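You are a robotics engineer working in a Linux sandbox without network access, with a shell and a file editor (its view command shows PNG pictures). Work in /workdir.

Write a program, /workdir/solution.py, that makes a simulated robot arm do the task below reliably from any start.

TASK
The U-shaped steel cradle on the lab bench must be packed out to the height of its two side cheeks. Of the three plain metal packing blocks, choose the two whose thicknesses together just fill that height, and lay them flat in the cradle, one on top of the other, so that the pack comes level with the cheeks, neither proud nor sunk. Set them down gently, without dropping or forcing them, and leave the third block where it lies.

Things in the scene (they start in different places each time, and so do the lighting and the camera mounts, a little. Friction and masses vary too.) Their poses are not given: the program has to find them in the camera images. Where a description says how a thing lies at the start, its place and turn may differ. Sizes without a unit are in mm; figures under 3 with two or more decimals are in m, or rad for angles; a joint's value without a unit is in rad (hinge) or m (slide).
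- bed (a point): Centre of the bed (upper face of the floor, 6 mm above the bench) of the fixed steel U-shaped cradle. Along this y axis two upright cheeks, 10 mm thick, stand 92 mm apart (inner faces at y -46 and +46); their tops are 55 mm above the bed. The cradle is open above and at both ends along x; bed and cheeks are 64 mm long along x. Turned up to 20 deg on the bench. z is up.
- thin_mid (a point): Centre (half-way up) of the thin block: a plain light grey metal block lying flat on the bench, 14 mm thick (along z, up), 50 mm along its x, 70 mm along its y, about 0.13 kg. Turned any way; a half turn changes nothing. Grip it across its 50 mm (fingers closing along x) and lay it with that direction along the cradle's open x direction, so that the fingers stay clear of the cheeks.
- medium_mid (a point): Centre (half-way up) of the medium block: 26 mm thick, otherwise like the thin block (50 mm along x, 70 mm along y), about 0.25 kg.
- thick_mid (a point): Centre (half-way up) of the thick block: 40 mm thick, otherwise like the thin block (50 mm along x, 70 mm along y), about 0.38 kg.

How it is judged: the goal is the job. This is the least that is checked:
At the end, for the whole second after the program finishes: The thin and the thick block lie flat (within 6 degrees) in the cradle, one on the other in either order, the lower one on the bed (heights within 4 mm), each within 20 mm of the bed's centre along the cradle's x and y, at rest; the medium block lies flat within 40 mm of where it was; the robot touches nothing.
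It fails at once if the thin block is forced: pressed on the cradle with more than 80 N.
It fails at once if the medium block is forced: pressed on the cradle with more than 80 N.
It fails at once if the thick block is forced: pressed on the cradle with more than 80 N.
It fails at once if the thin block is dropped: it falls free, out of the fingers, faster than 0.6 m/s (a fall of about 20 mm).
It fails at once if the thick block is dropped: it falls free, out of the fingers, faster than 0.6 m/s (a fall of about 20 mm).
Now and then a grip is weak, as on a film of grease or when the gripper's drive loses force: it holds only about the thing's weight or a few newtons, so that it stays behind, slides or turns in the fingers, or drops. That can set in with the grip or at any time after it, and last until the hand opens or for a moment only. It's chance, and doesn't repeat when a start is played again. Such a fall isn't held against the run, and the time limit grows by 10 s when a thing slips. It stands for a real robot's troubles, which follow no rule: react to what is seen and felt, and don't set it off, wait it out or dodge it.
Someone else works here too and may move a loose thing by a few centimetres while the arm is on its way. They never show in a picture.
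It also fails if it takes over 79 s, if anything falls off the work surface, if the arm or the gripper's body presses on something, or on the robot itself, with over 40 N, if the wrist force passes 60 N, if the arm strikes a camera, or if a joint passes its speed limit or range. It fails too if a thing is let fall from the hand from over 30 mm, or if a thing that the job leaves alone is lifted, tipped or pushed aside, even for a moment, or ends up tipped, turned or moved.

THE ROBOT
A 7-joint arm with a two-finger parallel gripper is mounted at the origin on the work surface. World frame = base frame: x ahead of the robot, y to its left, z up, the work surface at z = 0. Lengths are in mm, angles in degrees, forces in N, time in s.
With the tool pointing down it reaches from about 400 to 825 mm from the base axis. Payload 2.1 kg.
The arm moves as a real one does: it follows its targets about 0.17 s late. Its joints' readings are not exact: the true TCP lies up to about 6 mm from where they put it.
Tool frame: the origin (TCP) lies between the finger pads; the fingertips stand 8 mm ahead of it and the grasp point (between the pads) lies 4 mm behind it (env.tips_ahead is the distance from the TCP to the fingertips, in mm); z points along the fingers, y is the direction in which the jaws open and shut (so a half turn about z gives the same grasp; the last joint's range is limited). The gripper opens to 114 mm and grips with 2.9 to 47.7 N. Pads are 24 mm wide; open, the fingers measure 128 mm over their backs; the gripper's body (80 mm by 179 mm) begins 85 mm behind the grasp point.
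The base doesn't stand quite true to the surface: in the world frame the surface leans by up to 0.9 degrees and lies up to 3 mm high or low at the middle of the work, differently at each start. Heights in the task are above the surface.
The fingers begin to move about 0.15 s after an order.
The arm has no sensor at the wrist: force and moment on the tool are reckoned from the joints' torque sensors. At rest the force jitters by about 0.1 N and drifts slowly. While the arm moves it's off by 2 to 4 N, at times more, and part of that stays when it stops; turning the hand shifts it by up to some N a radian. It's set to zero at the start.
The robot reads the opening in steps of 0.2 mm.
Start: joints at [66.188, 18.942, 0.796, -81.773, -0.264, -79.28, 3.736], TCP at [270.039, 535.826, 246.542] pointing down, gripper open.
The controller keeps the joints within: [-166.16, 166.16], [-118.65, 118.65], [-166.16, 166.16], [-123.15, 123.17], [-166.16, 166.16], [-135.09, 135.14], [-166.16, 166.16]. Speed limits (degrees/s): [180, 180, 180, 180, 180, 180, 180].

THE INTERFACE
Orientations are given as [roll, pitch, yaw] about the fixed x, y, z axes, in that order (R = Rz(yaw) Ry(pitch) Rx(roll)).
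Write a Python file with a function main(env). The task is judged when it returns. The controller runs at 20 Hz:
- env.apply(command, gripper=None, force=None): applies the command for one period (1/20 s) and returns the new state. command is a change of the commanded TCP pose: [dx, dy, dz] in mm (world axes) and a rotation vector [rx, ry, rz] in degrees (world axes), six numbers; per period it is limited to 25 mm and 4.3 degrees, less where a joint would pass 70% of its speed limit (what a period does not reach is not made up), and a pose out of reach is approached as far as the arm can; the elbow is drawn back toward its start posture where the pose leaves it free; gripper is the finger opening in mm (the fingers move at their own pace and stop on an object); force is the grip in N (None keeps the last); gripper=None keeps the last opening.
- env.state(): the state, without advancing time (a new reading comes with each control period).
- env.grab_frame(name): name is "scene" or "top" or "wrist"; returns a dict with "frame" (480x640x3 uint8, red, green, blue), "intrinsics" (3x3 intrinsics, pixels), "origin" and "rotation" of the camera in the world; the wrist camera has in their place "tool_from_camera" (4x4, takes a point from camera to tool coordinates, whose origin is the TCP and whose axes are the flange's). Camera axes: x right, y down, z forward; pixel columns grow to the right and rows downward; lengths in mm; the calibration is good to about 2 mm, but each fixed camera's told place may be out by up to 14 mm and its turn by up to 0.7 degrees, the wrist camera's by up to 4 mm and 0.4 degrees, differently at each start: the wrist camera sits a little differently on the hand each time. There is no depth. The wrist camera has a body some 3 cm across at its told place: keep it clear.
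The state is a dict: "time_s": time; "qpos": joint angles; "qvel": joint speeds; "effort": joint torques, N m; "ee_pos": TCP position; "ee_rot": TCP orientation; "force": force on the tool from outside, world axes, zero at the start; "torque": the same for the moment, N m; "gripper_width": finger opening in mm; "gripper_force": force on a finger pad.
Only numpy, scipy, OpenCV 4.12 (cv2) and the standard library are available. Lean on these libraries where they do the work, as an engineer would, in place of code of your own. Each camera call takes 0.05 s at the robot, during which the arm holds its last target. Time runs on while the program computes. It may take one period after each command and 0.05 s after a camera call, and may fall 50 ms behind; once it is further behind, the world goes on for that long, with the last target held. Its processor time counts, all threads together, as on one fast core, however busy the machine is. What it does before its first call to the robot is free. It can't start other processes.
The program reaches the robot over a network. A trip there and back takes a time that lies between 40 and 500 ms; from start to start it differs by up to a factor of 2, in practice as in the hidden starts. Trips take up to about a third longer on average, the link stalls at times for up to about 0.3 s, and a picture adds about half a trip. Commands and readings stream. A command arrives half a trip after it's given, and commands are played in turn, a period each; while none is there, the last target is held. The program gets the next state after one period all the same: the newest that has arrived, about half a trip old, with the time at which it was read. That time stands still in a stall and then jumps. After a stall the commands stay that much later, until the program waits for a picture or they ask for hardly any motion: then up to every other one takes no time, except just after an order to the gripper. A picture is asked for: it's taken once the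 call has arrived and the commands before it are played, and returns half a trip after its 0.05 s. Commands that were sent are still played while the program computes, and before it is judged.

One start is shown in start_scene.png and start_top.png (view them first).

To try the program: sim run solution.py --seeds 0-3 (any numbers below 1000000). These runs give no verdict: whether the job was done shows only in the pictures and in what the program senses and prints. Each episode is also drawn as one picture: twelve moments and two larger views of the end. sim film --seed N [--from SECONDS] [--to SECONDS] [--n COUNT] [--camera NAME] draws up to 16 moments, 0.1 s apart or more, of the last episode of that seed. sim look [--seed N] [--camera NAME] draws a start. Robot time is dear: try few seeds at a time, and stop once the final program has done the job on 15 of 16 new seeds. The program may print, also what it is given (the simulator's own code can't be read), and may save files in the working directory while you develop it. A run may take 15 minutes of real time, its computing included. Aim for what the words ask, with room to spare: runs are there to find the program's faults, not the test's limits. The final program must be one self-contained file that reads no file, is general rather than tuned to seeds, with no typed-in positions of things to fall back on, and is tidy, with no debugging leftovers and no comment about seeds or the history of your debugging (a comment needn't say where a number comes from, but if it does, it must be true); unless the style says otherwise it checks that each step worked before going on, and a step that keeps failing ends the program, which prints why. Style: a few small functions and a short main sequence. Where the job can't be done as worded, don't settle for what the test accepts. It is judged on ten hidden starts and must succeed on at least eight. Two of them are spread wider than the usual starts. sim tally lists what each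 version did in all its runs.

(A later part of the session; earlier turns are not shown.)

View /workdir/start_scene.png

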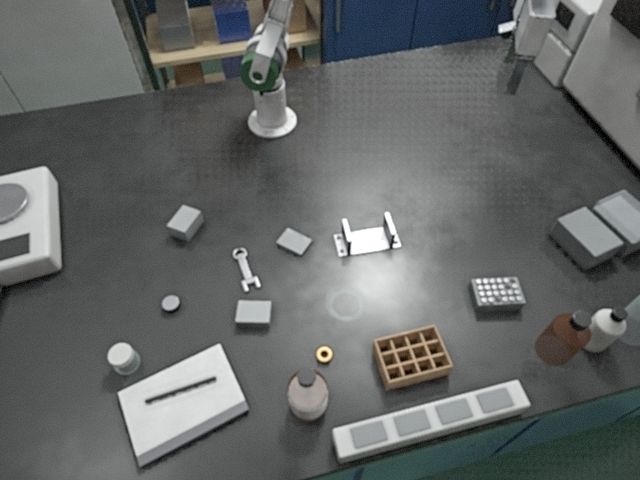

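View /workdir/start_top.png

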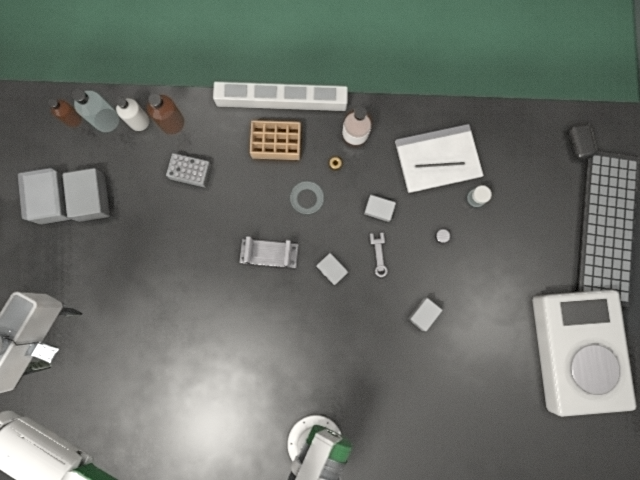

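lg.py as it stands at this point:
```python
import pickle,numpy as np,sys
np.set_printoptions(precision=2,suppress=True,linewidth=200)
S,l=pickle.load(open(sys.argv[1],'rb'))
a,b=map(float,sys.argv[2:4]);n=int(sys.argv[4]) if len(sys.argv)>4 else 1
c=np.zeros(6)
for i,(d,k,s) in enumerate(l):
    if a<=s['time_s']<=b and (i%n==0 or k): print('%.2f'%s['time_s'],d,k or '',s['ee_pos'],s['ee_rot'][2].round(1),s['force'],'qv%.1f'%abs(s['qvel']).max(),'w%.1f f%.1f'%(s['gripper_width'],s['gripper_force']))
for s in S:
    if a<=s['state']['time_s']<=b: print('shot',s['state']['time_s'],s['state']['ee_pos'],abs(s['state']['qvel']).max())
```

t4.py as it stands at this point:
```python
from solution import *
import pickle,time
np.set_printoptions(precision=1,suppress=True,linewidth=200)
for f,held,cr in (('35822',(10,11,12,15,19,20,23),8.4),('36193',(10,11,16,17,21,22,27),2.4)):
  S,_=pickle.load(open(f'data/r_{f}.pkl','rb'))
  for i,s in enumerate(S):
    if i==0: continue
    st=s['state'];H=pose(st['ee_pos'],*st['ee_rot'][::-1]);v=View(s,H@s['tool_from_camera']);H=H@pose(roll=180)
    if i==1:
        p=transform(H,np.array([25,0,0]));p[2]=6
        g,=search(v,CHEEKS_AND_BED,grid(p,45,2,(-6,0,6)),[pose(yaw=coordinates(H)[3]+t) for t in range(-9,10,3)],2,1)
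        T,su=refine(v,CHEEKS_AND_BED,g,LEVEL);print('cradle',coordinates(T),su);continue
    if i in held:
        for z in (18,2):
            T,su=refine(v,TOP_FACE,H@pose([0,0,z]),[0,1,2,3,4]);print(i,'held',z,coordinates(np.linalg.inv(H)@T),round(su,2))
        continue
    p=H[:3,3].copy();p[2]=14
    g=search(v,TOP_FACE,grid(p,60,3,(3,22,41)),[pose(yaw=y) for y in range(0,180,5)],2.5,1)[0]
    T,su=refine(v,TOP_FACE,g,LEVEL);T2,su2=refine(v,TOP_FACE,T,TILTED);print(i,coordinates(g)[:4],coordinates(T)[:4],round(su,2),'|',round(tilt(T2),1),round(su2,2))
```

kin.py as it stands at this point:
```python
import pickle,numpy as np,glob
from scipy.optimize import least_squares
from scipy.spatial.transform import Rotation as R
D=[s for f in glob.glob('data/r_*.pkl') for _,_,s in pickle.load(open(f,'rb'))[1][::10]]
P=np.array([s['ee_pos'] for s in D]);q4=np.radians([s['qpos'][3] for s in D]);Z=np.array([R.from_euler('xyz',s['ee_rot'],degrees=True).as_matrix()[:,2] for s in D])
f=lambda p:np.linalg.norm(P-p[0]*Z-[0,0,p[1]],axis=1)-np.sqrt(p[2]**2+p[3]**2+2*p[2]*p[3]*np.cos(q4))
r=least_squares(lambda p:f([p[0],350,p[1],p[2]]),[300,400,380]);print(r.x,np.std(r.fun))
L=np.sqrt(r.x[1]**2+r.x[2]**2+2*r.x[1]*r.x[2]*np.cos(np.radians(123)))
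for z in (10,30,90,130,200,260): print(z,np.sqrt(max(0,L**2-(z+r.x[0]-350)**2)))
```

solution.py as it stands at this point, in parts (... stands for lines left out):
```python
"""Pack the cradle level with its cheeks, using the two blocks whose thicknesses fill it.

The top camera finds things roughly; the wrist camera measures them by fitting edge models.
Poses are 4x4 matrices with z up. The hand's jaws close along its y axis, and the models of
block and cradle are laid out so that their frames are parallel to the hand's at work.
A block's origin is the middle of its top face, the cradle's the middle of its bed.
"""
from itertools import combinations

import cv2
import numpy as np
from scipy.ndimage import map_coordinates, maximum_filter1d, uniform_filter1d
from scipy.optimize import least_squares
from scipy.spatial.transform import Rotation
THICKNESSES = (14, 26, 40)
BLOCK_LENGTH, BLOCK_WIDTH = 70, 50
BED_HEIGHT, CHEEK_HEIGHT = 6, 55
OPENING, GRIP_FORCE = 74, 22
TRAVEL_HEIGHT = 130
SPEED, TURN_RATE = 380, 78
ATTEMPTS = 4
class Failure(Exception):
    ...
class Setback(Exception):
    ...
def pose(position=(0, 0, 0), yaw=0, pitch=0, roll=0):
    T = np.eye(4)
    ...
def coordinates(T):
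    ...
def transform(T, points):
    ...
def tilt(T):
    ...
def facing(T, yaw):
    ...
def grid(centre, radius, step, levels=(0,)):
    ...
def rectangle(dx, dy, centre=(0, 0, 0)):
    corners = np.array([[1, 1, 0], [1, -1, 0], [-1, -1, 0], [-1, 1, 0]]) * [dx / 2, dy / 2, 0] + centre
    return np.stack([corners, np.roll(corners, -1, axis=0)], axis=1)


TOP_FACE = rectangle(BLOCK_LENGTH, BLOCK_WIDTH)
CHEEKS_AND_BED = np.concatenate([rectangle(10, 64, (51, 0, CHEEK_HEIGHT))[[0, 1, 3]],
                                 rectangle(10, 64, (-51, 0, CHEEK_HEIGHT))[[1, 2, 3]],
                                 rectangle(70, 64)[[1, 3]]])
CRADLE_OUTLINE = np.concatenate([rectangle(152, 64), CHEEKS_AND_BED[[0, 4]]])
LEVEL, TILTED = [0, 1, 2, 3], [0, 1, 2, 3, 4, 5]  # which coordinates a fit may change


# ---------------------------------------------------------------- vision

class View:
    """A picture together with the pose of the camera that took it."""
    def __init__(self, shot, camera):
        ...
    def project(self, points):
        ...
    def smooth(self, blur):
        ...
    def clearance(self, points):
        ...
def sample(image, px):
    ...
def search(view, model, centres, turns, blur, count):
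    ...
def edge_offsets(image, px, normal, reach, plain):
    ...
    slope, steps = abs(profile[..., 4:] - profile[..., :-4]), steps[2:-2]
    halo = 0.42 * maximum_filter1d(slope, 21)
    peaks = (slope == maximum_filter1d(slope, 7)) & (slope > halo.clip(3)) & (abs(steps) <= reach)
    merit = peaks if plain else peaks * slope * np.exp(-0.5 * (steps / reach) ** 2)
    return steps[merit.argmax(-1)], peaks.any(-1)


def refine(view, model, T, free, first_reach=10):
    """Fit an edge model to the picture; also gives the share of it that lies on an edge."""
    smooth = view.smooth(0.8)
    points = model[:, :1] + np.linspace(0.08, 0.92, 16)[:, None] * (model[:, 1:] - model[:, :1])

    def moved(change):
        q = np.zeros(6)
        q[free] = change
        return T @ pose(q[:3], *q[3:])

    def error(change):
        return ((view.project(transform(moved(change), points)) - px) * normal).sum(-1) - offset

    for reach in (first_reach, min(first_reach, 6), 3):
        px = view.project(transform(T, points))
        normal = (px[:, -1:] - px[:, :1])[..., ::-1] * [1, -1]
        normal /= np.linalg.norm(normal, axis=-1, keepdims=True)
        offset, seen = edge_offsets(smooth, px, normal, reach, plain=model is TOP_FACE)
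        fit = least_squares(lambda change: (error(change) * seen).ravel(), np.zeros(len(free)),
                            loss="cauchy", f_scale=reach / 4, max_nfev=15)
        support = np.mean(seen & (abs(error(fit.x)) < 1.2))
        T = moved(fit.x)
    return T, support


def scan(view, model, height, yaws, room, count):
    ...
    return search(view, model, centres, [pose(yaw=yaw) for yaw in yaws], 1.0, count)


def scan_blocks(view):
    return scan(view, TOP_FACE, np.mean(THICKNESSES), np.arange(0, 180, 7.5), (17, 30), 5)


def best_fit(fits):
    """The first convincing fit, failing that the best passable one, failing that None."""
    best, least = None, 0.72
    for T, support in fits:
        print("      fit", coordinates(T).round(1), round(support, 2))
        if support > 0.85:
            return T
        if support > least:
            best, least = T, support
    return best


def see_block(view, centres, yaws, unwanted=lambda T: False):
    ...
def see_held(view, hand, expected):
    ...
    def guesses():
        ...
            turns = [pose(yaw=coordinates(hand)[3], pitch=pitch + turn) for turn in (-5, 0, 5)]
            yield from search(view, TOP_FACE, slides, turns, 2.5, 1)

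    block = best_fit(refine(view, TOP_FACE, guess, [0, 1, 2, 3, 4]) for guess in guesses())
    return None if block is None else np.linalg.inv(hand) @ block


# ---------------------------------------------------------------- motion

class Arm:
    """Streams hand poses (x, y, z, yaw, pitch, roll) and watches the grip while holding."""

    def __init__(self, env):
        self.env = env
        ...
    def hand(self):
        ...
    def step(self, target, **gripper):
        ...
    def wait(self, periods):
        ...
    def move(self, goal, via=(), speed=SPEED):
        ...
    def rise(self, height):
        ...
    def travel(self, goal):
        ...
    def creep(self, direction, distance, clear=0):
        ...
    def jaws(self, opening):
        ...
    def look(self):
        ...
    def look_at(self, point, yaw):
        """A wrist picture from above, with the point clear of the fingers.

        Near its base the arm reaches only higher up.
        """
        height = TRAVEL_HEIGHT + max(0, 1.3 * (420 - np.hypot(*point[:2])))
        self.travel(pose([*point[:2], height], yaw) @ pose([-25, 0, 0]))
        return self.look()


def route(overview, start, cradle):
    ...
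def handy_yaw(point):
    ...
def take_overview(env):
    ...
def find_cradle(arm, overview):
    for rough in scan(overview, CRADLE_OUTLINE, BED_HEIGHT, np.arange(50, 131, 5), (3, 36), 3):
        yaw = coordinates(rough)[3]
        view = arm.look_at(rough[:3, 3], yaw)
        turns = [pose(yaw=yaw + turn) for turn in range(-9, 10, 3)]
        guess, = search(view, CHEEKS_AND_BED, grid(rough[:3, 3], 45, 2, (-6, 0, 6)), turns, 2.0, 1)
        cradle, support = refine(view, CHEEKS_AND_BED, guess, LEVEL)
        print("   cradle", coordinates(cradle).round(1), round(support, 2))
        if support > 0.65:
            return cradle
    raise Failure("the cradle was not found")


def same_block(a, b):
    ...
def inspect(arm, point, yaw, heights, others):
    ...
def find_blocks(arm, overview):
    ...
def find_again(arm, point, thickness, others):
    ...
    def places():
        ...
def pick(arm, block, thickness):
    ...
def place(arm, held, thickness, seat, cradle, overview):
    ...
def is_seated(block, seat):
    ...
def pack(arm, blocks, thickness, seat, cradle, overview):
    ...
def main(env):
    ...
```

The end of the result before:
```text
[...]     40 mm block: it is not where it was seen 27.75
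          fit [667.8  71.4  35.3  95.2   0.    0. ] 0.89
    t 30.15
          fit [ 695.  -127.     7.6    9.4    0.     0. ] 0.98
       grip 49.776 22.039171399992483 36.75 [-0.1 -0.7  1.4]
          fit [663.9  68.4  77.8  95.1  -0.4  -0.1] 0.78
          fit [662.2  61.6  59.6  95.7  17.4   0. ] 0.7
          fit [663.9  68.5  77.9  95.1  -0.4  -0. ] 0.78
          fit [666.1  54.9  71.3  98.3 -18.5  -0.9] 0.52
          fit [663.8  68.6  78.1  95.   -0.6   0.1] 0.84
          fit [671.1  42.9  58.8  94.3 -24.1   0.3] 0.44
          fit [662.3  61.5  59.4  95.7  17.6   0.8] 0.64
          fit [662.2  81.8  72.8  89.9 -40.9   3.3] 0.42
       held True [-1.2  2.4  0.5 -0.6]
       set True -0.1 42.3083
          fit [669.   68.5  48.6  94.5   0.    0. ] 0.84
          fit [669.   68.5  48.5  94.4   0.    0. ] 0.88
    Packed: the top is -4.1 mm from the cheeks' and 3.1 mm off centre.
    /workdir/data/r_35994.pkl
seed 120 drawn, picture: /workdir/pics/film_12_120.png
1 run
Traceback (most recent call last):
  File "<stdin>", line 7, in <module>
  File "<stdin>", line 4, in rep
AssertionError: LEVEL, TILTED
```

```bash
cd /workdir; python3 - <<'E'
s=open('solution.py').read()
def rep(a,b):
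    global s
    assert s.count(a)==1,a
    s=s.replace(a,b)
rep("BASE_PLATE = rectangle(152, 64)\n","")
rep("LEVEL, TILTED =","CRADLE_OUTLINE = np.concatenate([rectangle(152, 64), CHEEKS_AND_BED[[0, 4]]])\nLEVEL, TILTED =")
rep("scan(overview, BASE_PLATE","scan(overview, CRADLE_OUTLINE")
rep('''with the point clear of the fingers."""
        self.travel(pose([*point[:2], TRAVEL_HEIGHT], yaw) @ pose([-25, 0, 0]))
''','''with the point clear of the fingers.

        Near its base the arm reaches only higher up.
        """
        height = TRAVEL_HEIGHT + max(0, 1.3 * (420 - np.hypot(*point[:2])))
        self.travel(pose([*point[:2], height], yaw) @ pose([-25, 0, 0]))
''')
open('solution.py','w').write(s)
import pickle,cv2,numpy as np
L=lambda f:pickle.load(open(f'data/r_{f}.pkl','rb'))[0]
p=lambda f,t:cv2.resize(min(L(f),key=lambda s:abs(s['state']['time_s']-t))['frame'][100:430,230:430,::-1],None,fx=2.4,fy=2.4)
cv2.imwrite('m.png',np.vstack([np.hstack([p(36340,24.8),p(36340,27),p(35994,25.2),p(35994,27.5)]),np.hstack([p(37515,20),p(37622,21),p(35994,40),p(35994,45)])]))
E
```

View /workdir/m.png

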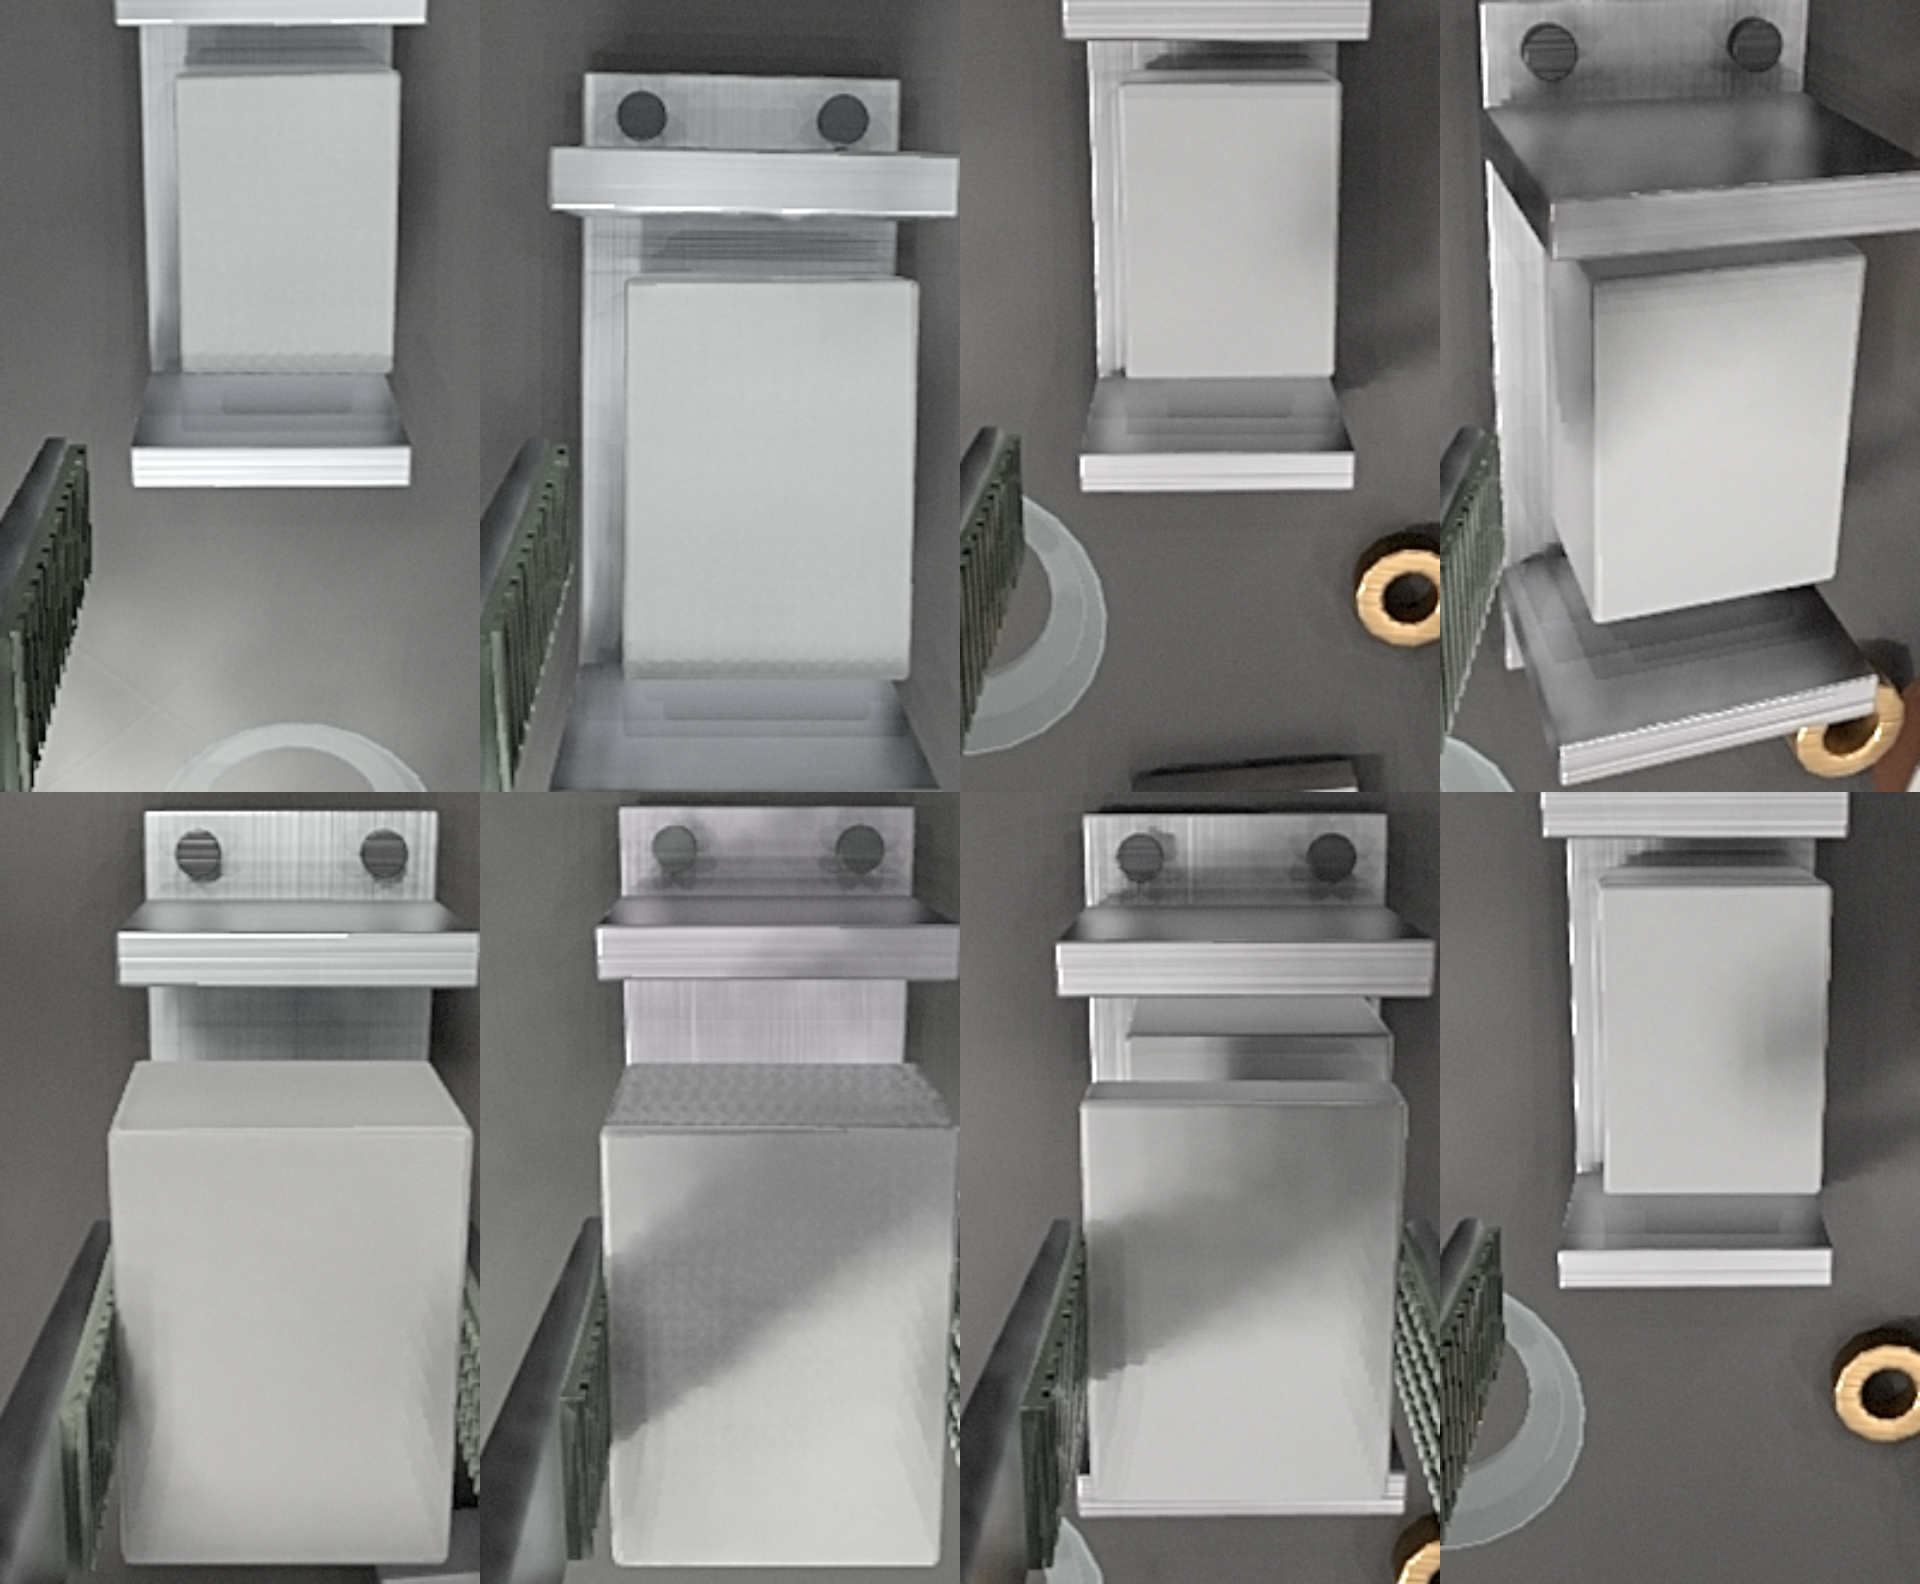

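```bash
cd /workdir; python3 - <<'E'
s=open('solution.py').read()
def rep(a,b):
    global s
    assert s.count(a)==1,a
    s=s.replace(a,b)
def between(a,b,new):
    global s
    i=s.index(a);j=s.index(b,i);s=s[:i]+new+s[j:]
between('def refine(','def scan(','''def refine(view, model, T, free, reaches=(10, 6, 3)):
    """Fit an edge model to the picture; also gives the share of it that lies on an edge."""
    smooth = view.smooth(0.8)
    points = model[:, :1] + np.linspace(0.08, 0.92, 16)[:, None] * (model[:, 1:] - model[:, :1])

    def moved(change):
        q = np.zeros(6)
        q[free] = change
        return T @ pose(q[:3], *q[3:])

    def errors(change):
        shift = ((view.project(transform(moved(change), points)) - px) * normal).sum(-1)
        return ((shift - offset) * seen).ravel()

    px = view.project(transform(T, points))
    for reach in reaches:
        normal = (px[:, -1:] - px[:, :1])[..., ::-1] * [1, -1]
        normal /= np.linalg.norm(normal, axis=-1, keepdims=True)
        offset, seen = edge_offsets(smooth, px, normal, reach, plain=model is TOP_FACE)
        T = moved(least_squares(errors, np.zeros(len(free)), loss="cauchy", f_scale=reach / 4, max_nfev=15).x)
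        px = view.project(transform(T, points))
    return T, edge_offsets(smooth, px, normal, 1.25, plain=True)[1].mean()


''')
between('def best_fit','# ---------------------------------------------------------------- motion','''def confirm(view, expected, radius):
    """Pose of a block that lies at the expected height and lean, and near the expected place; or None."""
    turns = [pose(yaw=yaw) @ pose((0, 0, 0), *coordinates(expected)[3:]) for yaw in range(-6, 7, 2)]
    guess, = search(view, TOP_FACE, grid(expected[:3, 3], radius, 1), turns, 1.5, 1)
    block, support = refine(view, TOP_FACE, guess, LEVEL, reaches=(4, 3))
    print("      confirm", coordinates(block).round(1), round(support, 2), round((block - expected)[2, 3], 1))
    return block if support > 0.8 and abs(block - expected)[2, 3] < 5 else None


def see_block(view, centres, yaws, unwanted):
    """Pose of a block whose top face shows about the given centres, or None."""
    for guess in search(view, TOP_FACE, centres, [pose(yaw=yaw) for yaw in yaws], 2.5, 3):
        for free, reaches in product((LEVEL, TILTED), ((10, 6, 3), (5, 3))):
            block, support = refine(view, TOP_FACE, guess, free, reaches)
            print("      fit", coordinates(block).round(1), round(support, 2))
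            if support > 0.82 and tilt(block) < 35:
                if unwanted(block):
                    break
                return block if tilt(block) > 6 else pose(block[:3, 3], coordinates(block)[3])
    return None


def see_slipped(view, expected):
    """Pose of a held block that has slid or turned between the pads, or None."""
    slides = transform(expected, np.mgrid[-16:17:2, -4:5:2, -26:7:2].reshape(3, -1).T)
    fits = []
    for pitch in range(-45, 46, 15):
        turns = [pose(yaw=coordinates(expected)[3], pitch=pitch + turn) for turn in (-5, 0, 5)]
        guess, = search(view, TOP_FACE, slides, turns, 2.5, 1)
        fits.append(refine(view, TOP_FACE, guess, [0, 1, 2, 3, 4]))
        print("      slipped", coordinates(fits[-1][0]).round(1), round(fits[-1][1], 2))
    block, support = max(fits, key=lambda fit: fit[1])
    return block if support > 0.78 else None


''')
rep('import combinations','import combinations, product')
open('solution.py','w').write(s)
E
cat > t8.py <<'E'
import solution as so
from solution import *
import pickle,glob,re,sys
np.set_printoptions(precision=1,suppress=True,linewidth=220)
out=[];so.print=lambda *a:out.append(a)
rng=np.random.default_rng(0)
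for f in sorted(glob.glob('data/r_*.pkl')):
  S,_=pickle.load(open(f,'rb'));cr=None;level=0
  for i,s in enumerate(S):
    if s['name']!='wrist': continue
    st=s['state'];H=pose(st['ee_pos'],*st['ee_rot'][::-1]);v=View(s,H@s['tool_from_camera']);H=H@pose(roll=180);y=coordinates(H)[3]
    if cr is None:
        p=transform(H,np.array([25,0,0]));p[2]=6
        g,=search(v,CHEEKS_AND_BED,grid(p,45,2,(-6,0,6)),[pose(yaw=y+t) for t in range(-9,10,3)],2,1)
        cr,su=refine(v,CHEEKS_AND_BED,g,LEVEL);print(f,'cradle',coordinates(cr),su);continue
    if i+1<len(S) and S[i+1]['state']['time_s']-st['time_s']<.6: continue
    near=np.linalg.norm((H-cr)[:2,3])<45
    if st['gripper_width']<60: kind='held';E=[H@pose([0,0,z]) for z in (18,2)];r=6
    elif near: kind='seat';E=[cr@pose([0,0,z]) for z in (40,54)];r=12
    elif H[2,3]<100: kind='close';E=[H@pose([0,0,-17.5])];r=12
    else:
        out.clear();p=transform(H,np.array([25,0,0]));p[2]=0
        b=see_block(v,grid(p,75,3,(18,36)),range(0,180,5),lambda T:False);print('  ',i,'survey',None if b is None else coordinates(b),[o[2] for o in out]);continue
    res=[]
    for e in E:
        for dz in (-2.5,0,2.5):
            out.clear();b=confirm(v,pose([0,0,dz])@e,r);res.append('%s%.2f %5.1f'%(' ' if b is None else '*',out[0][2],out[0][3]+dz))
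    print('  ',i,kind,' |'.join(res))
E
python3 t8.py
```

```text
data/r_34908.pkl cradle [569.2 151.6   3.3  72.4   0.    0. ] 1.0
   2 survey [510.7 -55.5  36.3  60.5   0.    0. ] [np.float64(1.0)]
   4 survey [ 565.3 -252.6    8.1   62.     0.     0. ] [np.float64(0.86)]
   5 survey [ 452.2 -245.3   20.5   64.2    0.     0. ] [np.float64(1.0)]
   6 close *1.00   0.4 |*1.00   0.3 |*1.00   0.5
   7 held *0.83  -2.5 |*0.86  -2.3 |*0.98  -0.1 | 0.55  -3.1 | 0.62  -3.5 | 0.62  -3.5
   8 seat *1.00  -0.8 |*1.00  -0.8 |*1.00  -0.8 |*0.91  -3.2 |*0.89  -3.6 | 0.89  -3.3
   9 close *1.00  -3.3 |*1.00  -3.3 |*0.88   4.5
   10 held  0.61  -3.2 | 0.53  -1.9 | 0.31  -3.6 |*0.98  -1.1 |*0.98  -1.1 |*0.98  -1.1
   11 seat  0.98  12.2 | 0.98  12.3 | 0.98  12.3 |*0.98  -1.7 |*0.98  -1.7 |*0.98  -1.8
data/r_35822.pkl cradle [503.8 272.5   8.3  70.    0.    0. ] 1.0
   3 survey [493.1   1.5  28.5  75.    0.    0. ] [np.float64(1.0)]
   5 survey [ 588.9 -108.6   14.7   47.8    0.     0. ] [np.float64(1.0)]
   7 survey [ 494.2 -402.    39.2    0.7    0.     0. ] [np.float64(1.0)]
   9 close *1.00   0.7 |*0.98   0.7 |*1.00   0.8
   12 held *0.97  -0.2 |*0.97  -0.2 |*0.97  -0.2 | 0.55  -1.6 | 0.58  -2.4 | 0.56  -2.4
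   13 seat *1.00  -0.2 |*1.00  -0.3 |*1.00  -0.3 |*0.94  -0.6 |*0.97  -0.4 |*0.94  -0.6
   14 seat  0.75  -6.0 |*0.94   1.2 |*0.94   1.3 |*0.88  -3.4 |*0.97  -0.1 |*0.97   0.1
   15 held  0.62  -1.8 | 0.59  -2.6 | 0.56  -0.7 | 0.50  -7.1 | 0.95   5.6 |*0.95   5.7
   17 seat *0.91   0.2 |*0.91   0.1 |*0.91   0.1 |*0.98  -0.8 |*1.00  -0.6 |*0.97  -0.7
   18 close *1.00  -0.7 |*1.00  -0.7 |*1.00  -0.8
   20 held  0.77  -7.2 |*0.86   0.3 | 0.59   2.0 |*0.95   1.2 |*0.95   1.2 |*0.95   1.1
   21 seat  1.00  13.8 | 1.00  13.9 | 1.00  13.9 |*1.00  -0.2 |*1.00  -0.3 |*1.00  -0.3
   22 seat  0.42  14.3 | 0.38  -3.6 | 0.83  13.6 |*0.83  -0.4 |*0.84  -0.4 |*0.83  -0.4
   23 held  0.80  -2.8 | 0.80  -2.9 | 0.59  -0.4 |*0.95  -2.2 |*0.97  -2.1 | 0.77   2.1
   24 seat  0.98  13.6 | 0.98  13.6 | 0.98  13.7 |*0.98  -0.2 |*0.98  -0.4 |*0.98  -0.4
data/r_35994.pkl cradle [666.3  70.   -2.5  95.    0.    0. ] 1.0
   2 survey [447.  -99.7  35.5  66.7   0.    0. ] [np.float64(1.0)]
   4 survey [ 694.5 -127.7    7.5    9.6    0.     0. ] [np.float64(1.0)]
   6 survey [ 419.  -291.1   23.7   83.7    0.     0. ] [np.float64(1.0)]
   7 close *0.94   0.1 |*0.94   0.2 |*0.94   0.1
   9 held *0.95   0.2 |*0.94   0.4 |*0.94   0.4 | 0.55  -4.4 | 0.52   2.6 | 0.53  -0.5
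   10 seat *0.95  -1.6 |*0.95  -1.5 |*0.94  -1.4 |*1.00  -4.3 |*1.00  -4.2 | 1.00  -3.9
   11 seat *1.00  -0.3 |*1.00  -0.4 |*1.00  -0.4 |*0.81  -3.8 |*0.83  -3.7 | 0.78   3.6
   12 seat *1.00  -2.1 |*1.00  -2.2 |*1.00  -2.2 |*0.94  -3.7 |*0.94  -3.6 | 0.94  -3.6
   14 close *1.00   1.3 |*1.00   1.4 |*1.00   1.4
   16 held  0.80  -9.9 | 0.47  -3.7 | 0.62  -4.8 |*0.84  -2.2 |*0.88  -2.1 | 0.78   4.3
   17 seat  0.97  11.0 | 0.97  11.0 | 0.97  11.0 |*0.97  -3.0 |*0.97  -3.0 | 0.97  -3.0
data/r_36193.pkl cradle [597.9 248.7   2.5 107.3   0.    0. ] 0.9453125
   3 survey [527.1 -37.4  11.7   0.2   0.    0. ] [np.float64(1.0)]
   5 survey [ 675.6 -114.7   37.2  161.5    0.     0. ] [np.float64(1.0)]
   6 survey [ 451.1 -236.1   27.9  105.9    0.     0. ] [np.float64(1.0)]
   7 close *0.97   1.8 |*0.95   1.7 |*0.97   1.7
   9 held *0.91   1.0 |*0.89   1.0 |*0.88   0.9 | 0.59  -6.1 | 0.58  -6.4 | 0.56   1.6
   10 seat *0.98   1.7 |*0.98   1.8 |*0.98   1.7 | 0.98 -12.2 | 0.98 -12.3 | 0.73  -3.4
   11 close  0.95   3.3 |*0.95   3.4 |*0.95   3.4
   12 held *0.83  -7.5 | 0.59  -3.0 | 0.56  -1.8 |*0.89   0.4 |*0.89   0.3 |*0.88   0.4
   13 seat  0.50 -1997.0 | 1.00  12.4 | 1.00  12.6 |*1.00  -1.4 |*1.00  -1.4 |*1.00  -1.4
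data/r_36215.pkl cradle [443.3 172.9   1.6  92.3   0.    0. ] 1.0
   3 survey [ 478.7 -108.    35.8   68.9    0.     0. ] [np.float64(0.98)]
   5 survey [ 642.4 -150.5   26.5  108.6    0.     0. ] [np.float64(1.0)]
   7 survey [ 524.1 -341.7   12.1    8.4    0.     0. ] [np.float64(1.0)]
   8 close *0.91  -1.7 |*0.95  -1.0 |*0.95  -1.1
   10 held *0.95   0.0 |*0.95   0.1 |*0.95   0.1 | 0.52  -1.3 | 0.56   0.5 | 0.58   0.5
   11 seat *1.00  -0.2 |*1.00  -0.2 |*1.00  -0.2 | 0.73  -4.1 | 0.73  -3.8 | 0.73  -4.0
   13 close *1.00  -4.4 | 0.77  -3.4 | 0.75   3.9
   15 held  0.80  -6.6 | 0.58  -1.9 | 0.53   0.6 | 0.70   2.8 |*0.98   3.2 |*0.97   3.3
   16 seat  1.00  15.8 | 1.00  15.8 | 1.00  15.7 |*1.00   1.7 |*1.00   1.8 |*1.00   1.8
data/r_36340.pkl cradle [524.1 232.7   0.7  80.    0.    0. ] 1.0
   3 survey [654.7 -65.9  13.   82.4   0.    0. ] [np.float64(1.0)]
   4 survey [412.6 -93.1  28.1 106.6   0.    0. ] [np.float64(1.0)]
   6 survey [ 445.4 -354.8   44.5   47.1    0.     0. ] [np.float64(0.98)]
   7 close *1.00  -0.6 |*1.00  -0.6 |*1.00  -0.6
   9 held *0.92   0.8 |*0.92   0.8 |*0.92   0.8 | 0.62  -2.4 | 0.64  -2.2 | 0.66  -2.2
   10 seat *1.00  -2.5 |*1.00  -2.6 |*0.98   2.9 | 0.70   0.0 | 0.70   0.1 | 0.80   5.6
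   11 seat *0.91  -0.9 |*0.98   0.0 |*0.98   0.1 | 0.67  -3.3 |*0.81   3.7 | 0.80   6.2
   12 held  0.64   0.7 | 0.62  -0.2 | 0.67   0.7 | 0.55   3.3 | 0.58   2.7 | 0.58   2.7
   13 seat  0.78  -8.5 |*1.00   1.7 |*0.98   1.7 | 1.00 -12.5 |*0.81  -1.4 | 0.78  -1.4
   14 close *0.97   0.0 |*0.97   0.0 |*0.97  -0.1
   15 held  0.64  -4.9 | 0.67  -2.4 | 0.62   2.4 |*0.95   1.3 |*0.97   1.4 |*0.97   1.3
   16 seat  1.00  12.3 | 1.00  12.4 | 1.00  12.2 |*0.98  -1.7 |*0.98  -1.7 |*0.98  -1.7
data/r_37515.pkl cradle [405.4 105.4   0.8  98.5   0.    0. ] 1.0
   3 survey [476.7 -19.5  24.4 104.    0.    0. ] [np.float64(1.0)]
   5 survey [ 550.9 -285.1   37.5  132.5    0.     0. ] [np.float64(1.0)]
   7 survey [ 457.1 -337.9   10.3  150.5    0.     0. ] [np.float64(1.0)]
   9 close *0.88  -0.6 |*0.89  -0.5 |*0.89  -0.7
   11 held *0.94   2.2 |*0.92   2.3 |*0.94   2.3 | 0.64  -0.7 | 0.62  -0.8 | 0.64  -0.8
   12 seat *1.00  -1.2 |*1.00  -1.3 |*1.00  -1.3 | 0.75  -4.3 | 0.75  -4.1 | 0.75  -4.1
   14 close *1.00   1.1 |*1.00   1.1 |*1.00   1.1
   16 held  0.41  -3.7 | 0.77   0.6 | 0.55   1.4 |*0.97  -0.1 |*0.95  -0.3 |*0.97  -0.2
   17 seat  0.98  11.9 | 0.98  12.1 | 0.98  12.1 |*0.98  -1.9 |*0.98  -1.9 |*0.98  -1.9
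data/r_37622.pkl cradle [533.2 169.1   2.8  72.6   0.    0. ] 0.9765625
   3 survey [660.1 -75.8  37.9   6.3   0.    0. ] [np.float64(1.0)]
   4 survey [ 318.2 -127.2   25.8  102.6    0.     0. ] [np.float64(1.0)]
   6 survey [ 527.1 -135.2   11.6   45.7    0.     0. ] [np.float64(1.0)]
   8 close *0.97  -0.2 |*0.97  -0.2 |*0.95  -0.2
   10 held *0.86   0.6 |*0.86   0.6 |*0.86   0.5 | 0.53  -0.9 | 0.52   1.2 | 0.48   1.7
   11 seat *0.95  -1.7 |*0.95  -1.7 |*0.94  -1.7 | 0.75  -4.8 | 0.75  -4.9 | 0.75  -4.5
   12 close *1.00   1.7 |*1.00   1.9 |*1.00   1.9
   13 held  0.50  -4.3 | 0.53  -5.4 | 0.53  -2.7 |*0.95  -5.1 |*0.92  -4.9 | 0.77   1.2
   14 seat  1.00  11.3 | 1.00  12.2 | 1.00  12.1 |*1.00  -1.9 |*1.00  -1.9 |*1.00  -1.9
```

```bash
cd /workdir; python3 lg.py data/r_37622.pkl 28.8 32.2; python3 lg.py data/r_37622.pkl 34.8 38.6 2
```

```text
28.82 [ 0.22 -0.15  0.21 -0.   -0.01 -0.  ]  [ 526.76 -134.98   27.5 ] 45.7 [0.53 0.89 0.94] qv0.3 w74.1 f0.0
28.88 [ 0.22 -0.15  0.21 -0.   -0.01 -0.  ]  [ 526.74 -134.98   27.48] 45.7 [0.65 0.89 1.1 ] qv0.3 w74.1 f0.0
28.93 [ 0.22 -0.15  0.21 -0.   -0.01 -0.  ]  [ 526.77 -134.99   27.47] 45.7 [0.31 0.81 0.94] qv0.6 w74.1 f0.0
28.98 [ 0.22 -0.15  0.21 -0.   -0.01 -0.  ]  [ 526.8  -135.01   27.45] 45.7 [0.12 0.86 0.85] qv1.0 w74.1 f0.0
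29.02 [ 0.22 -0.15  0.21 -0.   -0.01 -0.  ]  [ 526.93 -135.1    27.59] 45.7 [0.57 1.45 0.74] qv1.3 w74.1 f0.0
29.07 [ 0.    0.   -0.72  0.    0.    0.  ]  [ 527.05 -135.2    27.81] 45.7 [0.84 1.87 0.72] qv1.4 w74.1 f0.0
29.12 [ 0.    0.   -0.72  0.    0.    0.  ]  [ 527.22 -135.34   28.06] 45.7 [0.79 2.62 0.34] qv1.5 w74.1 f0.0
29.18 [ 0.    0.   -0.72  0.    0.    0.  ]  [ 527.29 -135.46   28.31] 45.7 [0.67 2.22 0.43] qv1.5 w74.1 f0.0
29.23 [ 0.    0.   -0.72  0.    0.    0.  ]  [ 527.3  -135.54   28.53] 45.7 [ 0.56  2.09 -0.12] qv1.6 w74.1 f0.0
29.27 [ 0.    0.   -0.72  0.    0.    0.  ]  [ 527.32 -135.67   28.7 ] 45.7 [ 0.58  2.13 -0.48] qv1.7 w74.1 f0.0
29.32 [ 0.    0.   -0.72  0.    0.    0.  ]  [ 527.45 -135.77   28.73] 45.7 [ 0.63  1.95 -0.51] qv1.7 w74.1 f0.0
29.38 [ 0.    0.   -0.72  0.    0.    0.  ]  [ 527.5  -135.79   28.62] 45.7 [ 0.57  2.07 -0.44] qv1.9 w74.1 f0.0
29.43 [ 0.    0.   -0.72  0.    0.    0.  ]  [ 527.84 -135.88   28.55] 45.7 [ 0.19  2.05 -0.64] qv2.0 w74.1 f0.0
29.48 [ 0.    0.   -0.72  0.    0.    0.  ]  [ 528.39 -135.96   28.47] 45.7 [-0.3   2.23 -0.46] qv1.6 w74.1 f0.0
29.52 [ 0.    0.   -0.69  0.    0.    0.  ]  [ 528.98 -136.06   28.39] 45.7 [-1.01  1.51 -0.79] qv1.7 w74.1 f0.0
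29.57 [ 0.    0.   -0.08  0.    0.    0.  ]  [ 529.57 -136.15   28.32] 45.7 [-0.95  1.4  -0.51] qv1.8 w74.1 f0.0
29.62 [ 0.    0.   -0.07  0.    0.    0.  ]  [ 530.09 -136.26   28.18] 45.7 [-0.79  1.95 -0.71] qv1.7 w74.1 f0.0
29.68 [ 0.    0.   -0.13  0.    0.    0.  ]  [ 530.15 -136.26   27.73] 45.7 [-1.01  1.36 -1.07] qv1.6 w74.1 f0.0
29.73 [ 0.    0.   -0.45  0.    0.    0.  ]  [ 529.97 -136.23   26.85] 45.7 [-0.43  1.63 -1.03] qv1.7 w74.1 f0.0
29.77 [ 0.    0.   -0.72  0.    0.    0.  ]  [ 529.7  -136.18   25.84] 45.7 [-0.55  1.61 -0.68] qv1.5 w74.1 f0.0
29.82 [ 0.    0.   -0.72  0.    0.    0.  ]  [ 529.45 -136.13   24.97] 45.7 [ 0.16  2.   -0.58] qv1.4 w74.1 f0.0
29.88 [ 0.    0.   -0.72  0.    0.    0.  ]  [ 529.23 -136.1    24.27] 45.7 [ 0.59  0.92 -0.03] qv1.5 w74.1 f0.0
29.93 [ 0.    0.   -0.72  0.    0.    0.  ]  [ 529.11 -136.09   23.73] 45.7 [0.12 0.92 0.08] qv1.6 w74.1 f0.0
29.98 [ 0.    0.   -0.72  0.    0.    0.  ]  [ 529.03 -136.1    23.22] 45.7 [0.69 1.21 0.2 ] qv1.6 w74.1 f0.0
30.02 [ 0.    0.   -0.72  0.    0.    0.  ]  [ 528.96 -136.09   22.72] 45.7 [0.61 1.69 0.32] qv1.5 w74.1 f0.0
30.07 [ 0.    0.   -0.68  0.    0.    0.  ]  [ 528.86 -136.06   21.92] 45.7 [0.53 1.92 0.24] qv1.5 w74.1 f0.0
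30.12 [ 0.    0.   -0.72  0.    0.    0.  ]  [ 528.78 -136.07   21.18] 45.7 [0.11 1.86 0.31] qv1.6 w74.1 f0.0
30.18 [ 0.    0.   -0.72  0.    0.    0.  ]  [ 528.74 -136.06   20.42] 45.7 [0.32 2.23 0.5 ] qv1.8 w74.1 f0.0
30.23 [ 0.    0.   -0.72  0.    0.    0.  ]  [ 528.68 -136.04   19.66] 45.7 [0.55 2.56 0.38] qv1.5 w74.1 f0.0
30.27 [ 0.    0.   -0.72  0.    0.    0.  ]  [ 528.67 -136.04   18.92] 45.7 [1.19 2.67 0.28] qv1.7 w74.1 f0.0
30.32 [ 0.    0.   -0.72  0.    0.    0.  ]  [ 528.64 -136.04   18.18] 45.7 [ 0.79  2.8  -0.67] qv1.8 w74.1 f0.0
30.38 [ 0.    0.   -0.72  0.    0.    0.  ]  [ 528.64 -136.05   17.47] 45.7 [ 1.14  3.09 -0.09] qv1.5 w74.1 f0.0
30.43 [0. 0. 0. 0. 0. 0.]  [ 528.65 -136.03   16.75] 45.7 [ 1.12  2.58 -0.88] qv1.7 w74.1 f0.0
30.48 [0. 0. 0. 0. 0. 0.]  [ 528.63 -136.03   15.9 ] 45.7 [ 0.84  3.   -0.55] qv1.5 w74.1 f0.0
30.52 [0. 0. 0. 0. 0. 0.]  [ 528.63 -136.04   15.3 ] 45.7 [ 0.64  3.18 -0.25] qv1.8 w74.1 f0.0
30.57 [ 0.    0.   -0.44  0.    0.    0.  ]  [ 528.63 -136.05   14.58] 45.7 [0.42 3.41 0.11] qv1.6 w74.1 f0.0
30.62 [ 0.    0.   -0.44  0.    0.    0.  ]  [ 528.61 -136.04   13.89] 45.7 [ 0.11  3.31 -0.05] qv1.4 w74.1 f0.0
30.68 [ 0.    0.   -0.44  0.    0.    0.  ]  [ 528.56 -136.02   13.36] 45.7 [ 0.8   3.76 -0.01] qv1.1 w74.1 f0.0
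30.73 [ 0.    0.   -0.44  0.    0.    0.  ]  [ 528.57 -136.02   13.06] 45.7 [ 0.83  3.72 -0.09] qv1.0 w74.1 f0.0
30.77 [ 0.    0.   -0.44  0.    0.    0.  ]  [ 528.61 -136.03   12.87] 45.7 [ 0.6   3.55 -0.1 ] qv0.9 w74.1 f0.0
30.82 [ 0.    0.   -0.44  0.    0.    0.  ]  [ 528.66 -136.04   12.67] 45.7 [0.47 3.45 0.13] qv1.0 w74.1 f0.0
30.88 [ 0.    0.   -0.44  0.    0.    0.  ]  [ 528.66 -136.05   12.39] 45.7 [0.55 3.49 0.94] qv1.5 w74.1 f0.8
30.93 [ 0.    0.   -0.38  0.    0.    0.  ]  [ 528.67 -136.07   12.36] 45.7 [-0.01  3.67  2.71] qv1.0 w74.1 f1.4
30.98 [ 0.    0.   -0.03  0.    0.    0.  ]  [ 528.67 -136.08   12.29] 45.7 [-0.59  3.7   4.52] qv0.8 w74.1 f2.5
31.02 [ 0.    0.   -0.06  0.    0.    0.  ]  [ 528.71 -136.02   12.25] 45.7 [-1.19  3.81  6.7 ] qv2.0 w74.1 f3.6
31.07 [0.   0.   3.96 0.   0.   0.  ]  [ 528.81 -135.91   12.21] 46.0 [-0.95  3.78  8.28] qv5.6 w74.1 f4.4
31.12 [0.  0.  2.5 0.  0.  0. ]  [ 528.85 -135.83   12.18] 46.1 [-1.37  3.08  9.96] qv1.0 w74.1 f5.2
31.18 [0. 0. 0. 0. 0. 0.] {'gripper': 0, 'force': 22} [ 528.86 -135.83   12.16] 46.1 [-1.75  3.16 11.22] qv0.7 w74.1 f5.9
31.23 [0. 0. 0. 0. 0. 0.]  [ 528.84 -135.84   12.13] 46.0 [-1.94  3.61 12.45] qv0.8 w74.1 f6.4
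31.27 [0. 0. 0. 0. 0. 0.]  [ 528.85 -135.85   12.13] 46.0 [-1.95  3.57 12.75] qv0.6 w74.1 f6.7
31.32 [0. 0. 0. 0. 0. 0.]  [ 528.84 -135.85   12.14] 46.0 [-1.52  3.31 11.81] qv0.9 w74.1 f6.2
31.38 [0. 0. 0. 0. 0. 0.]  [ 528.82 -135.86   12.27] 46.0 [-0.57  2.71  5.37] qv0.9 w74.1 f3.0
31.43 [0. 0. 0. 0. 0. 0.]  [ 528.81 -135.83   12.33] 46.0 [0.6  2.41 2.36] qv1.0 w74.1 f1.3
31.48 [0. 0. 0. 0. 0. 0.]  [ 528.4  -135.63   12.34] 45.9 [0.37 2.49 0.56] qv9.2 w73.0 f0.4
31.52 [0. 0. 0. 0. 0. 0.]  [ 527.86 -135.37   12.33] 45.6 [-0.11  1.68 -0.21] qv7.9 w68.5 f0.0
31.57 [0. 0. 0. 0. 0. 0.]  [ 528.47 -135.58   12.69] 45.9 [-0.09  0.91  0.06] qv3.7 w62.6 f0.0
31.62 [0. 0. 0. 0. 0. 0.]  [ 528.63 -135.72   13.09] 45.9 [ 0.23  1.49 -0.11] qv1.2 w56.1 f0.0
31.68 [0. 0. 0. 0. 0. 0.]  [ 528.66 -135.86   13.51] 45.9 [-0.83  0.99 -1.59] qv1.6 w49.8 f22.1
31.73 [0. 0. 0. 0. 0. 0.]  [ 528.49 -135.87   13.72] 45.8 [ 0.27  1.65 -2.12] qv1.7 w49.8 f22.0
31.77 [0. 0. 0. 0. 0. 0.]  [ 528.14 -135.93   14.02] 45.8 [ 0.14  1.23 -1.9 ] qv1.9 w49.8 f22.0
31.82 [ 0.    0.    1.26 -0.    0.    0.  ]  [ 527.73 -136.     14.33] 45.7 [ 0.08  1.17 -1.95] qv1.9 w49.8 f22.0
31.88 [ 0.    0.    2.53 -0.    0.    0.  ]  [ 527.63 -136.15   14.59] 45.7 [ 0.25  0.91 -1.99] qv1.0 w49.8 f22.0
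31.93 [ 0.    0.    3.79 -0.    0.    0.  ]  [ 527.95 -136.35   14.85] 45.7 [ 0.14  0.59 -1.41] qv0.6 w49.8 f22.0
31.98 [ 0.    0.    5.06 -0.    0.    0.  ]  [ 528.05 -136.26   15.06] 45.7 [ 0.04  1.16 -1.34] qv0.8 w49.8 f22.0
32.02 [ 0.    0.    6.32 -0.    0.    0.  ]  [ 528.05 -136.15   15.25] 45.7 [-0.04  1.31 -1.37] qv0.9 w49.8 f22.0
32.08 [ 0.    0.    7.59 -0.    0.    0.  ]  [ 528.19 -136.13   15.71] 45.7 [-0.55  0.69 -1.52] qv1.5 w49.8 f22.0
32.12 [ 0.    0.    8.85 -0.    0.    0.  ]  [ 528.06 -136.05   16.67] 45.7 [-1.09  0.51 -2.43] qv3.0 w49.8 f22.0
32.17 [ 0.    0.    8.85 -0.    0.    0.  ]  [ 527.55 -135.91   18.37] 45.7 [-0.14  0.69 -2.6 ] qv5.2 w49.8 f22.0
34.82 [0. 0. 0. 0. 0. 0.]  [532.14 169.93  86.81] 72.7 [ 0.8   0.51 -2.44] qv4.0 w49.8 f22.0
35.27 [ 0.13  0.18 -1.89  0.   -0.01  0.  ]  [531.78 168.09  86.32] 72.5 [ 1.18  0.04 -1.29] qv1.9 w49.8 f22.0
35.36 [ 0.2   0.27 -2.83  0.   -0.01  0.  ]  [532.59 168.46  86.36] 72.6 [ 1.83  0.01 -1.57] qv0.7 w49.8 f22.0
35.46 [ 0.2   0.27 -2.83  0.   -0.01  0.  ]  [532.9  168.66  86.06] 72.6 [ 1.2   0.01 -1.49] qv2.0 w49.8 f22.0
35.56 [ 0.13  0.18 -1.89  0.   -0.01  0.  ]  [534.11 169.32  84.19] 72.6 [-0.   -0.42 -1.34] qv4.7 w49.8 f22.0
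35.66 [0. 0. 0. 0. 0. 0.]  [535.98 170.44  80.68] 72.6 [ 0.49 -0.13 -0.58] qv7.2 w49.8 f22.0
35.76 [0. 0. 0. 0. 0. 0.]  [536.58 171.15  75.2 ] 72.6 [ 1.46  0.58 -0.12] qv5.7 w49.8 f22.0
35.86 [0. 0. 0. 0. 0. 0.]  [535.28 171.01  70.18] 72.6 [ 1.15  0.23 -0.41] qv2.8 w49.8 f22.0
35.96 [0. 0. 0. 0. 0. 0.]  [534.98 170.97  67.8 ] 72.6 [ 1.1   0.45 -0.49] qv2.0 w49.8 f22.0
36.06 [ 0.    0.   -0.44  0.    0.    0.  ]  [534.98 171.    67.09] 72.6 [ 1.75  0.82 -0.67] qv2.2 w49.8 f22.0
36.16 [ 0.    0.   -0.44  0.    0.    0.  ]  [534.85 170.94  66.77] 72.6 [ 1.88  0.75 -0.94] qv2.2 w49.8 f22.0
36.26 [ 0.    0.   -0.44  0.    0.    0.  ]  [534.65 170.84  66.53] 72.6 [ 1.85  0.93 -0.96] qv1.6 w49.8 f22.0
36.36 [ 0.    0.   -0.44  0.    0.    0.  ]  [534.59 170.82  66.04] 72.6 [ 1.86  0.62 -0.59] qv1.8 w49.8 f22.0
36.46 [ 0.    0.   -0.44  0.    0.    0.  ]  [534.65 170.85  65.34] 72.6 [ 1.94  0.11 -1.08] qv1.6 w49.8 f22.0
36.56 [ 0.    0.   -0.44  0.    0.    0.  ]  [534.77 170.89  64.56] 72.6 [ 1.79  0.3  -0.88] qv1.5 w49.8 f22.0
36.67 [ 0.    0.   -0.44  0.    0.    0.  ]  [534.92 170.95  63.69] 72.6 [ 1.82  0.39 -0.62] qv1.5 w49.8 f22.0
36.76 [ 0.    0.   -0.44  0.    0.    0.  ]  [535.07 171.03  63.01] 72.6 [ 2.14  0.31 -0.84] qv1.5 w49.8 f22.0
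36.86 [ 0.    0.   -0.44  0.    0.    0.  ]  [535.02 171.01  62.08] 72.6 [ 1.64  0.16 -0.85] qv1.5 w49.8 f22.0
36.96 [ 0.    0.   -0.44  0.    0.    0.  ]  [534.91 170.95  61.1 ] 72.6 [ 2.06  0.29 -0.93] qv1.3 w49.8 f22.0
37.06 [ 0.    0.   -0.44  0.    0.    0.  ]  [534.86 170.94  60.18] 72.6 [ 1.83  0.38 -1.37] qv1.4 w49.8 f22.0
37.16 [ 0.    0.   -0.44  0.    0.    0.  ]  [534.84 170.93  59.28] 72.6 [ 1.69 -0.09 -2.07] qv1.4 w49.8 f22.0
37.26 [ 0.    0.   -0.44  0.    0.    0.  ]  [534.88 170.94  58.68] 72.6 [ 1.44 -0.06  1.25] qv1.4 w49.8 f22.0
37.27 [ 0.    0.   -0.33  0.    0.    0.  ]  [534.87 170.93  58.65] 72.6 [1.26 0.05 1.37] qv1.4 w49.8 f22.0
37.27 [0. 0. 0. 0. 0. 0.]  [534.87 170.93  58.65] 72.6 [1.26 0.05 1.37] qv1.4 w49.8 f22.0
37.56 [0.   0.   3.91 0.   0.   0.  ]  [534.86 170.93  58.56] 72.6 [-0.43 -0.36 10.42] qv0.4 w49.8 f22.0
37.61 [0. 0. 0. 0. 0. 0.] {'gripper': 74, 'force': 22} [534.86 170.93  58.56] 72.6 [-0.66 -0.5  10.6 ] qv0.3 w49.8 f22.0
37.66 [0. 0. 0. 0. 0. 0.]  [534.85 170.93  58.54] 72.6 [-0.91 -0.24 11.54] qv0.4 w49.8 f22.0
37.76 [0. 0. 0. 0. 0. 0.]  [534.85 170.92  58.5 ] 72.6 [-1.34 -0.26 13.89] qv1.0 w49.8 f22.0
37.86 [0. 0. 0. 0. 0. 0.]  [534.84 170.92  58.5 ] 72.6 [-1.61 -0.52 15.46] qv1.0 w49.8 f22.0
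37.96 [0. 0. 0. 0. 0. 0.]  [534.85 170.93  58.51] 72.6 [-1.27 -0.48 14.4 ] qv0.9 w49.8 f22.0
38.06 [0. 0. 0. 0. 0. 0.]  [534.86 170.93  58.58] 72.6 [ 0.4  -0.33  9.56] qv0.9 w49.8 f22.0
38.16 [0. 0. 0. 0. 0. 0.]  [535.75 171.45  57.85] 72.6 [ 1.68 -0.37  0.48] qv0.8 w58.1 f0.0
38.26 [0. 0. 0. 0. 0. 0.]  [534.43 171.03  57.71] 72.6 [ 1.83 -0.54  0.38] qv2.9 w70.4 f0.0
38.36 [0. 0. 0. 0. 0. 0.]  [533.19 170.46  57.7 ] 72.6 [ 1.98 -0.77  0.38] qv1.0 w73.6 f0.0
38.46 [ 0.    0.    2.55 -0.    0.    0.  ]  [533.26 170.4   57.55] 72.6 [ 2.44 -0.56  0.32] qv0.8 w73.8 f0.0
38.56 [ 0.   0.   5.1 -0.   0.   0. ]  [533.4  170.37  57.74] 72.6 [ 2.16 -0.55  0.38] qv0.9 w74.1 f0.0
shot 35.1583 [532.46 168.54  86.39] 1.5976848143158975
```

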